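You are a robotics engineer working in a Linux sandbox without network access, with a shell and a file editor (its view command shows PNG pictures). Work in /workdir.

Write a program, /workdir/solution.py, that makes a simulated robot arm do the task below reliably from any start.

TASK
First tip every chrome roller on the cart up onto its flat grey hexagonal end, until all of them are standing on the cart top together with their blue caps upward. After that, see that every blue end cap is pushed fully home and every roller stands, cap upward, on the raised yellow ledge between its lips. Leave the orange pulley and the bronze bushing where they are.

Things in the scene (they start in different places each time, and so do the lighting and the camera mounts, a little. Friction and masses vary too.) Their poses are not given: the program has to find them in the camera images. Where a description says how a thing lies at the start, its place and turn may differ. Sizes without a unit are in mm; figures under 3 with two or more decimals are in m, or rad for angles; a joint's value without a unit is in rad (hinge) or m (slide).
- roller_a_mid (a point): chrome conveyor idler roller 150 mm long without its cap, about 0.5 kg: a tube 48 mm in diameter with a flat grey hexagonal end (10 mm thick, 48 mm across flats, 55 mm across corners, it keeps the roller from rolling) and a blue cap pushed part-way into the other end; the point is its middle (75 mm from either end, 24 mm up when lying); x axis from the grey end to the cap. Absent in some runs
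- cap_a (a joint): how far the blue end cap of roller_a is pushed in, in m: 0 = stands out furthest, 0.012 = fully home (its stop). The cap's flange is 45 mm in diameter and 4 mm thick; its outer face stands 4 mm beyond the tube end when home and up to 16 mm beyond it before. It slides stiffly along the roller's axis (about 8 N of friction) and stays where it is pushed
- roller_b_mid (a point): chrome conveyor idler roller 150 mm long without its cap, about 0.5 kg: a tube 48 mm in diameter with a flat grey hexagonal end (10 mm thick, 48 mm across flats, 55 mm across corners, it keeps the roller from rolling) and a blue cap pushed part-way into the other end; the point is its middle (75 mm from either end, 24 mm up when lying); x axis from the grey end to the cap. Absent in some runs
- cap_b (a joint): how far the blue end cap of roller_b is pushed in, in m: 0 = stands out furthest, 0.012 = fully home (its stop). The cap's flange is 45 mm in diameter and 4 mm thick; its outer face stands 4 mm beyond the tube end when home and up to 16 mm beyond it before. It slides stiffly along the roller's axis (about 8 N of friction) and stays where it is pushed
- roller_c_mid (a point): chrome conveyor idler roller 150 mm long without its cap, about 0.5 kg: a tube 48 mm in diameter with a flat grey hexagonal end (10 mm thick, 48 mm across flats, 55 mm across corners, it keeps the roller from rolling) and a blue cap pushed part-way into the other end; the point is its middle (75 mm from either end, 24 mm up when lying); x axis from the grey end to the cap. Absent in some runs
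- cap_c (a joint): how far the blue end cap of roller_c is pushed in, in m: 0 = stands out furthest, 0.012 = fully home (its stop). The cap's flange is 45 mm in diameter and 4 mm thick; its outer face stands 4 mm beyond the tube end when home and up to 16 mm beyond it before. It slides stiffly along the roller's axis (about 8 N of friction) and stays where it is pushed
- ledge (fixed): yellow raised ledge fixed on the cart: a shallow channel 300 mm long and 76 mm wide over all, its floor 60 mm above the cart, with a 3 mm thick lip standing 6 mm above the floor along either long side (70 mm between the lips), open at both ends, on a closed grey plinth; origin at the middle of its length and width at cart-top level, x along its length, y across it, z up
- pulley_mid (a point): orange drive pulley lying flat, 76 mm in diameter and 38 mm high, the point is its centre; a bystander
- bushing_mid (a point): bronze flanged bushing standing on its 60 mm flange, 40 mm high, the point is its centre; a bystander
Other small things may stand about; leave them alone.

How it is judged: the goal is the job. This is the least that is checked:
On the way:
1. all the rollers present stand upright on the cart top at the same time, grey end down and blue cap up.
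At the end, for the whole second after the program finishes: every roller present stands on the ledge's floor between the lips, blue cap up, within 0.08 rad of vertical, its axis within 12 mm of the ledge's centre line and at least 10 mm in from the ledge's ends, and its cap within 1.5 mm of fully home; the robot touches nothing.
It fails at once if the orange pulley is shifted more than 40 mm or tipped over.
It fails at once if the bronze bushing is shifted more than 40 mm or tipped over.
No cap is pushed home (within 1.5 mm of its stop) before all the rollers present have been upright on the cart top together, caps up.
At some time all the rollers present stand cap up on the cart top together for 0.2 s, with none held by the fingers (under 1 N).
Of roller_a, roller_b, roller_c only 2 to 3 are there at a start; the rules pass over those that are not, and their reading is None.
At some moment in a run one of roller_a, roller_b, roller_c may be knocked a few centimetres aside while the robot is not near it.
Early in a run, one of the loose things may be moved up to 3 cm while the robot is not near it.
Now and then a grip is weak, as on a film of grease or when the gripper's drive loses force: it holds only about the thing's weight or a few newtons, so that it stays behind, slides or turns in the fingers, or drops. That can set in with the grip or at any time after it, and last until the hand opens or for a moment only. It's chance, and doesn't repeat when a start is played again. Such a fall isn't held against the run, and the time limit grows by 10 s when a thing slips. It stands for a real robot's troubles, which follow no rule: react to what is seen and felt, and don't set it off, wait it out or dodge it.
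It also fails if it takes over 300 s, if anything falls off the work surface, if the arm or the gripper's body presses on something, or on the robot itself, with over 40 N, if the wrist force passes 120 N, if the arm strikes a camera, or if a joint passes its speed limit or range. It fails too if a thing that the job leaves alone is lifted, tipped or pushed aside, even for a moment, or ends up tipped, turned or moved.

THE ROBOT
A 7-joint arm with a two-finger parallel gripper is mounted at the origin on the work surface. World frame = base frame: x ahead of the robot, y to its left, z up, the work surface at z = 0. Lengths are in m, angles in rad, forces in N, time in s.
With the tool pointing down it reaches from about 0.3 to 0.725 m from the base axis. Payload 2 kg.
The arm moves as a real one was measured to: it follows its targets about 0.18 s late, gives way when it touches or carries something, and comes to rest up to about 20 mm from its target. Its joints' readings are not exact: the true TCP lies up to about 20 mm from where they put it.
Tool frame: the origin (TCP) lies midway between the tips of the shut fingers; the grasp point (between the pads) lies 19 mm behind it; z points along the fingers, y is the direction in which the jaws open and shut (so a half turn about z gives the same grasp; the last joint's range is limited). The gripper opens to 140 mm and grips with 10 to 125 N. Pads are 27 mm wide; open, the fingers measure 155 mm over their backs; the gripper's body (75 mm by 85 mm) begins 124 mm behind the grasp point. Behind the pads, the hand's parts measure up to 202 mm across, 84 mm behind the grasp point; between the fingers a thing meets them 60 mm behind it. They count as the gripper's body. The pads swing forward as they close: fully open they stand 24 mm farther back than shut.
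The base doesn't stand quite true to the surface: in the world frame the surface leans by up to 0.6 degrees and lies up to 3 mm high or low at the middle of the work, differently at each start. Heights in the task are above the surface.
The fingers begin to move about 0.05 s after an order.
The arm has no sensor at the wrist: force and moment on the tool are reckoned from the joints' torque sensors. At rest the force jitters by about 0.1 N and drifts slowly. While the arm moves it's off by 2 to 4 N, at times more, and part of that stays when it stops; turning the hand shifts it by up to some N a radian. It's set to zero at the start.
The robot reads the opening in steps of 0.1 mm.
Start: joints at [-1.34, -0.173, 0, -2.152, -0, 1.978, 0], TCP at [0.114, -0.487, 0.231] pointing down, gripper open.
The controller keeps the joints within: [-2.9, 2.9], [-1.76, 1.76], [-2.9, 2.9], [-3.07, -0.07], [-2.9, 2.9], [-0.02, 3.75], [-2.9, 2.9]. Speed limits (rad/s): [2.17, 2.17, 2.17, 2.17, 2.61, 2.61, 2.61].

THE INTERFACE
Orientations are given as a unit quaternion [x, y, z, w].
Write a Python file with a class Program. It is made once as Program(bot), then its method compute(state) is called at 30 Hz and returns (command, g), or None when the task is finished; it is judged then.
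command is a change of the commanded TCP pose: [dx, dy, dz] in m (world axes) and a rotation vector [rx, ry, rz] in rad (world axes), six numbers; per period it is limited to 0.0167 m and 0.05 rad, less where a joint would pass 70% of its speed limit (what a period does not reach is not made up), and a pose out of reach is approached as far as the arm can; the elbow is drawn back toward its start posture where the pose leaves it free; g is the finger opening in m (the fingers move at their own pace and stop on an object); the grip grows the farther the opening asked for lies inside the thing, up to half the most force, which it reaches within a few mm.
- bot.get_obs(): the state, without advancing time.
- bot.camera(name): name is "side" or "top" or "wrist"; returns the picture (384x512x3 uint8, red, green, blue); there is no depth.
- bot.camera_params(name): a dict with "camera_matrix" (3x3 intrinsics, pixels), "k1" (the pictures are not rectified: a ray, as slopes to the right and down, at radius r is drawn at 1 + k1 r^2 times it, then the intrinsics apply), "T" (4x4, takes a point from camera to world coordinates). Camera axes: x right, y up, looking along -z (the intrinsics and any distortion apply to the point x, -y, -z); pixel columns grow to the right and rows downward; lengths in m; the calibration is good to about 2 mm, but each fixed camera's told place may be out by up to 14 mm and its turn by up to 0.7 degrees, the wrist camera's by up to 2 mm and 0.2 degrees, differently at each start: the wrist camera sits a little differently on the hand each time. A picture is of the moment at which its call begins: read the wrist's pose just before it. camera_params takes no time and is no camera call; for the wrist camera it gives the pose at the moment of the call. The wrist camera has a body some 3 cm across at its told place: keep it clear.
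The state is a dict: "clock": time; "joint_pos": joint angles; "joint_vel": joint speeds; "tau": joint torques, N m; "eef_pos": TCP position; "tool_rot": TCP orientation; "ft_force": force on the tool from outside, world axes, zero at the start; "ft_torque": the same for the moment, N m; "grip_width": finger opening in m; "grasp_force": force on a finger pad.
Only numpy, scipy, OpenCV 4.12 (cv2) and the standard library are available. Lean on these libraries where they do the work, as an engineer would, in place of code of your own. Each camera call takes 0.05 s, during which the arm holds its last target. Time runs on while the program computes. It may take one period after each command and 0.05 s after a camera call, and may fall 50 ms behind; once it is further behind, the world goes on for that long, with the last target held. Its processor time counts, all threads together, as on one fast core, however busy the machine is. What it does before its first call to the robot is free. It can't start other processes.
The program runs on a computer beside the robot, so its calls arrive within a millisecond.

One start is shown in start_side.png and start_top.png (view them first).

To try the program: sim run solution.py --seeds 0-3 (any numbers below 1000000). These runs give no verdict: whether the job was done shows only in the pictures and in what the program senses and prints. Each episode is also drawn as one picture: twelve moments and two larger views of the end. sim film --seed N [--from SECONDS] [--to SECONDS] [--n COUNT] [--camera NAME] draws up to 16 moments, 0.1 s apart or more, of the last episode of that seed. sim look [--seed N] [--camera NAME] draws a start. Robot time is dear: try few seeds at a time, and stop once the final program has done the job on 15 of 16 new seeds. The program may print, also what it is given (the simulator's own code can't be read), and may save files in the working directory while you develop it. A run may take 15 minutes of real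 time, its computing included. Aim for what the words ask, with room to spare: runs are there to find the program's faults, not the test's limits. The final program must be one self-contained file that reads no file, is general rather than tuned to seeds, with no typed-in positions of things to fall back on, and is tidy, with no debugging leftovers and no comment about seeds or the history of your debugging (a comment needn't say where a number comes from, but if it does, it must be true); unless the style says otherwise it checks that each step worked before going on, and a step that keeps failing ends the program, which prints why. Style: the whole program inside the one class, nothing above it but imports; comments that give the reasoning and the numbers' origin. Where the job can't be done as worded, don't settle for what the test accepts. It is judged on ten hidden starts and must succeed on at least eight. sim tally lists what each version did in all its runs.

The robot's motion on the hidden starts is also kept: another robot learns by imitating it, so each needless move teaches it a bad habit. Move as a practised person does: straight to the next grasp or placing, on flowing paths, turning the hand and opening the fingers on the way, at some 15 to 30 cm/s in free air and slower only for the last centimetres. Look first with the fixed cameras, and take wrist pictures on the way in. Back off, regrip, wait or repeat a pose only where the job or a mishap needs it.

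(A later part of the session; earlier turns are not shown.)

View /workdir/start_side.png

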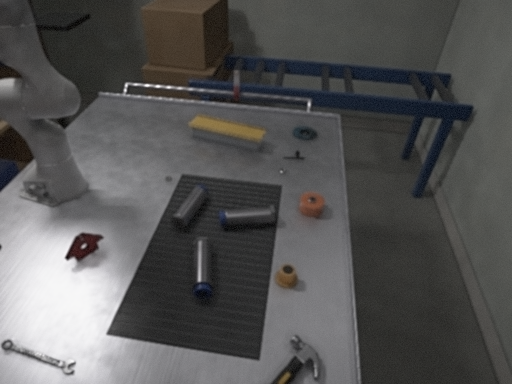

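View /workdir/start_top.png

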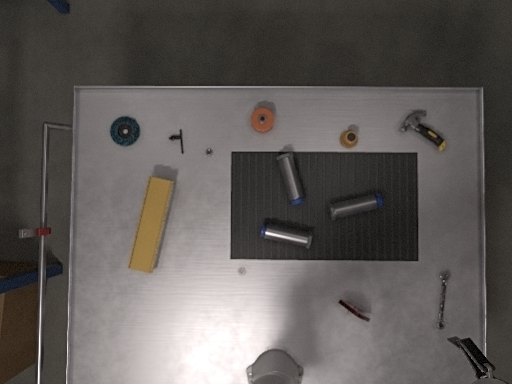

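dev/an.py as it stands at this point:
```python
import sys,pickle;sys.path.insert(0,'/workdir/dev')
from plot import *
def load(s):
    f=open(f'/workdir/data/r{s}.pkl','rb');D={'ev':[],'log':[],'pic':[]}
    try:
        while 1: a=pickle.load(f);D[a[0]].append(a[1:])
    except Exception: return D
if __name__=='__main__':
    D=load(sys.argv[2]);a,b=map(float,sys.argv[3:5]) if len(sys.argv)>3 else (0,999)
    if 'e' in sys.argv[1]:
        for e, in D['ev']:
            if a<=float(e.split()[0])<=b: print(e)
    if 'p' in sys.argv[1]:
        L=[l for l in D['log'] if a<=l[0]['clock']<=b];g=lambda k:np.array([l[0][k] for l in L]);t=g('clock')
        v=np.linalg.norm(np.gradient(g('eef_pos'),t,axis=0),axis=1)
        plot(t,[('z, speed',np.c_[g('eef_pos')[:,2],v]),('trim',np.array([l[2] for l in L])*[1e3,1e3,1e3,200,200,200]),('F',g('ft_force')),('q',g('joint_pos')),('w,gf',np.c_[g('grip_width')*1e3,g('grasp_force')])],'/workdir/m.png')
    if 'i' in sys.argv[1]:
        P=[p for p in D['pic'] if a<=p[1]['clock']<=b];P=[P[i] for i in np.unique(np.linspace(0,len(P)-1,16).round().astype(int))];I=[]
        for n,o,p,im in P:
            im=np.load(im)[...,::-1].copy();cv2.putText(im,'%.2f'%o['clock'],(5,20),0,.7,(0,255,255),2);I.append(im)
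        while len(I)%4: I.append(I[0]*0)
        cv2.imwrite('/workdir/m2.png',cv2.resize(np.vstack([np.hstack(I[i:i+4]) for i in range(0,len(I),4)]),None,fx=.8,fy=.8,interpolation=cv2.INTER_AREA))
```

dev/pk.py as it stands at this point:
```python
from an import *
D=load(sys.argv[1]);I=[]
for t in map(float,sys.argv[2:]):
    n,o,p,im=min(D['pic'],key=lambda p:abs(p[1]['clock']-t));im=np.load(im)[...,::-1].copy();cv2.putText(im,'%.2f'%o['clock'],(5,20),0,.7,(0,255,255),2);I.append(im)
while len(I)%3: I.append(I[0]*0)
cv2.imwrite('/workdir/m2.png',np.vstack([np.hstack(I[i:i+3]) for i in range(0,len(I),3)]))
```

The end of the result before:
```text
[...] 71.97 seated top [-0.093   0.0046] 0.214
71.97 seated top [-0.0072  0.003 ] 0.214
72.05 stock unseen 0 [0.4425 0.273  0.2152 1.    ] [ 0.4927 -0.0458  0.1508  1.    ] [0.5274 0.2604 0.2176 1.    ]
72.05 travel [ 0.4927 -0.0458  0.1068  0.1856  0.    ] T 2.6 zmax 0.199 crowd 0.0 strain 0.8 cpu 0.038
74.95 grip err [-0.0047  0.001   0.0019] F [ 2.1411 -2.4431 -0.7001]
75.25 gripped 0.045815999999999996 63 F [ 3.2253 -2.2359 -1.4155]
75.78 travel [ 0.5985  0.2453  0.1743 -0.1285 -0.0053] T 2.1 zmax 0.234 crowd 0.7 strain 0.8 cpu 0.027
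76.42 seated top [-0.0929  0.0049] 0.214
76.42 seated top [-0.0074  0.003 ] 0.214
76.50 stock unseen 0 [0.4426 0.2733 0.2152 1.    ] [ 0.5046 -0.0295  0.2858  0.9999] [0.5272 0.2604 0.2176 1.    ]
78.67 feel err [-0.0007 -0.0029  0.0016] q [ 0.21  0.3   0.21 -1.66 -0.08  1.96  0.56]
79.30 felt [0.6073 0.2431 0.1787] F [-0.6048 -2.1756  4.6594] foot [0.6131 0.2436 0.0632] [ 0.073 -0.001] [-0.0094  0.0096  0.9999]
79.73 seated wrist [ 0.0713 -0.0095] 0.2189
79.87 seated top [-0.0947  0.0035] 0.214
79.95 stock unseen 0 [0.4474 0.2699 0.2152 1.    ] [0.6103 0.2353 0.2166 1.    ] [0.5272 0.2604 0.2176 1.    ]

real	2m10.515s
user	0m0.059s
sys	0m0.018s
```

View /workdir/pics/film_26_13.png

```bash
cd /workdir; python3 dev/an.py p 14 0 37;python3 dev/an.py e 13 75 82; python3 dev/pk.py 13 78 79.73 79.8 81 80.5 80.45
```

View /workdir/m.png

View /workdir/m2.png

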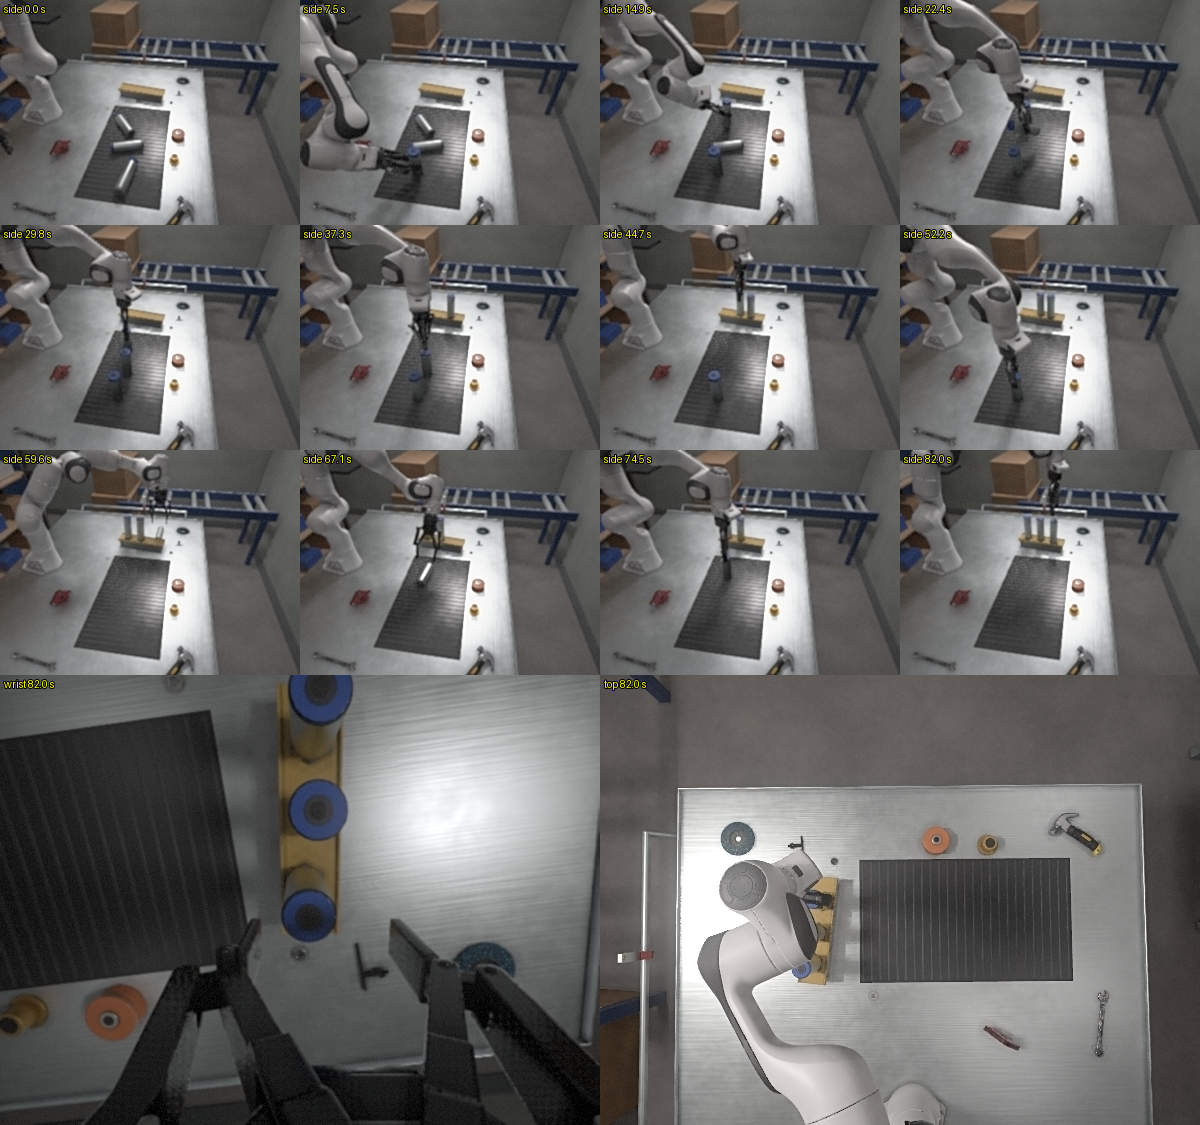

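```text
75.25 gripped 0.045815999999999996 63 F [ 3.2253 -2.2359 -1.4155]
75.78   held [ 0.     -0.0028 -0.0519] [ 0.0053 -0.     -1.    ] 
75.78 travel [ 0.5985  0.2453  0.1743 -0.1285 -0.0053] T 2.1 zmax 0.234 crowd 0.7 strain 0.8 cpu 0.027
75.87   held [ 0.0003 -0.0028 -0.0512] [ 0.0053 -0.     -1.    ] 
76.42 seated top [-0.0929  0.0049] 0.214
76.42 seated top [-0.0074  0.003 ] 0.214
76.50 stock unseen 0 [0.4426 0.2733 0.2152 1.    ] [ 0.5046 -0.0295  0.2858  0.9999] [0.5272 0.2604 0.2176 1.    ]
76.77   held [ 0.0025 -0.0022 -0.0457] [ 0.0053 -0.     -1.    ] 
76.77   ledge 1 [ 0.5347  0.2494  0.0031 -0.1218]
77.15   held [ 0.0036 -0.002  -0.0423] [ 0.0053 -0.     -1.    ] 
77.15   ledge 2 [ 0.5336  0.255  -0.0043 -0.1244]
77.47   held [ 0.0051 -0.0023 -0.038 ] [ 0.0053 -0.     -1.    ] 
77.47   ledge 3 [ 0.5326  0.2563 -0.0071 -0.1249]
77.82   held [ 0.0046 -0.0021 -0.0384] [ 0.0053 -0.     -1.    ] 
77.82   ledge 4 [ 0.5408  0.254  -0.0023 -0.131 ]
78.67 feel err [-0.0007 -0.0029  0.0016] q [ 0.21  0.3   0.21 -1.66 -0.08  1.96  0.56]
79.30 felt [0.6073 0.2431 0.1787] F [-0.6048 -2.1756  4.6594] foot [0.6131 0.2436 0.0632] [ 0.073 -0.001] [-0.0094  0.0096  0.9999]
79.73   track True [0.6103 0.2353 0.2166] 0.0 0.004 floor 0.0093 [] 16
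79.73 seated wrist [ 0.0713 -0.0095] 0.2189
79.87 seated top [-0.0947  0.0035] 0.214
79.95 stock unseen 0 [0.4474 0.2699 0.2152 1.    ] [0.6103 0.2353 0.2166 1.    ] [0.5272 0.2604 0.2176 1.    ]
```

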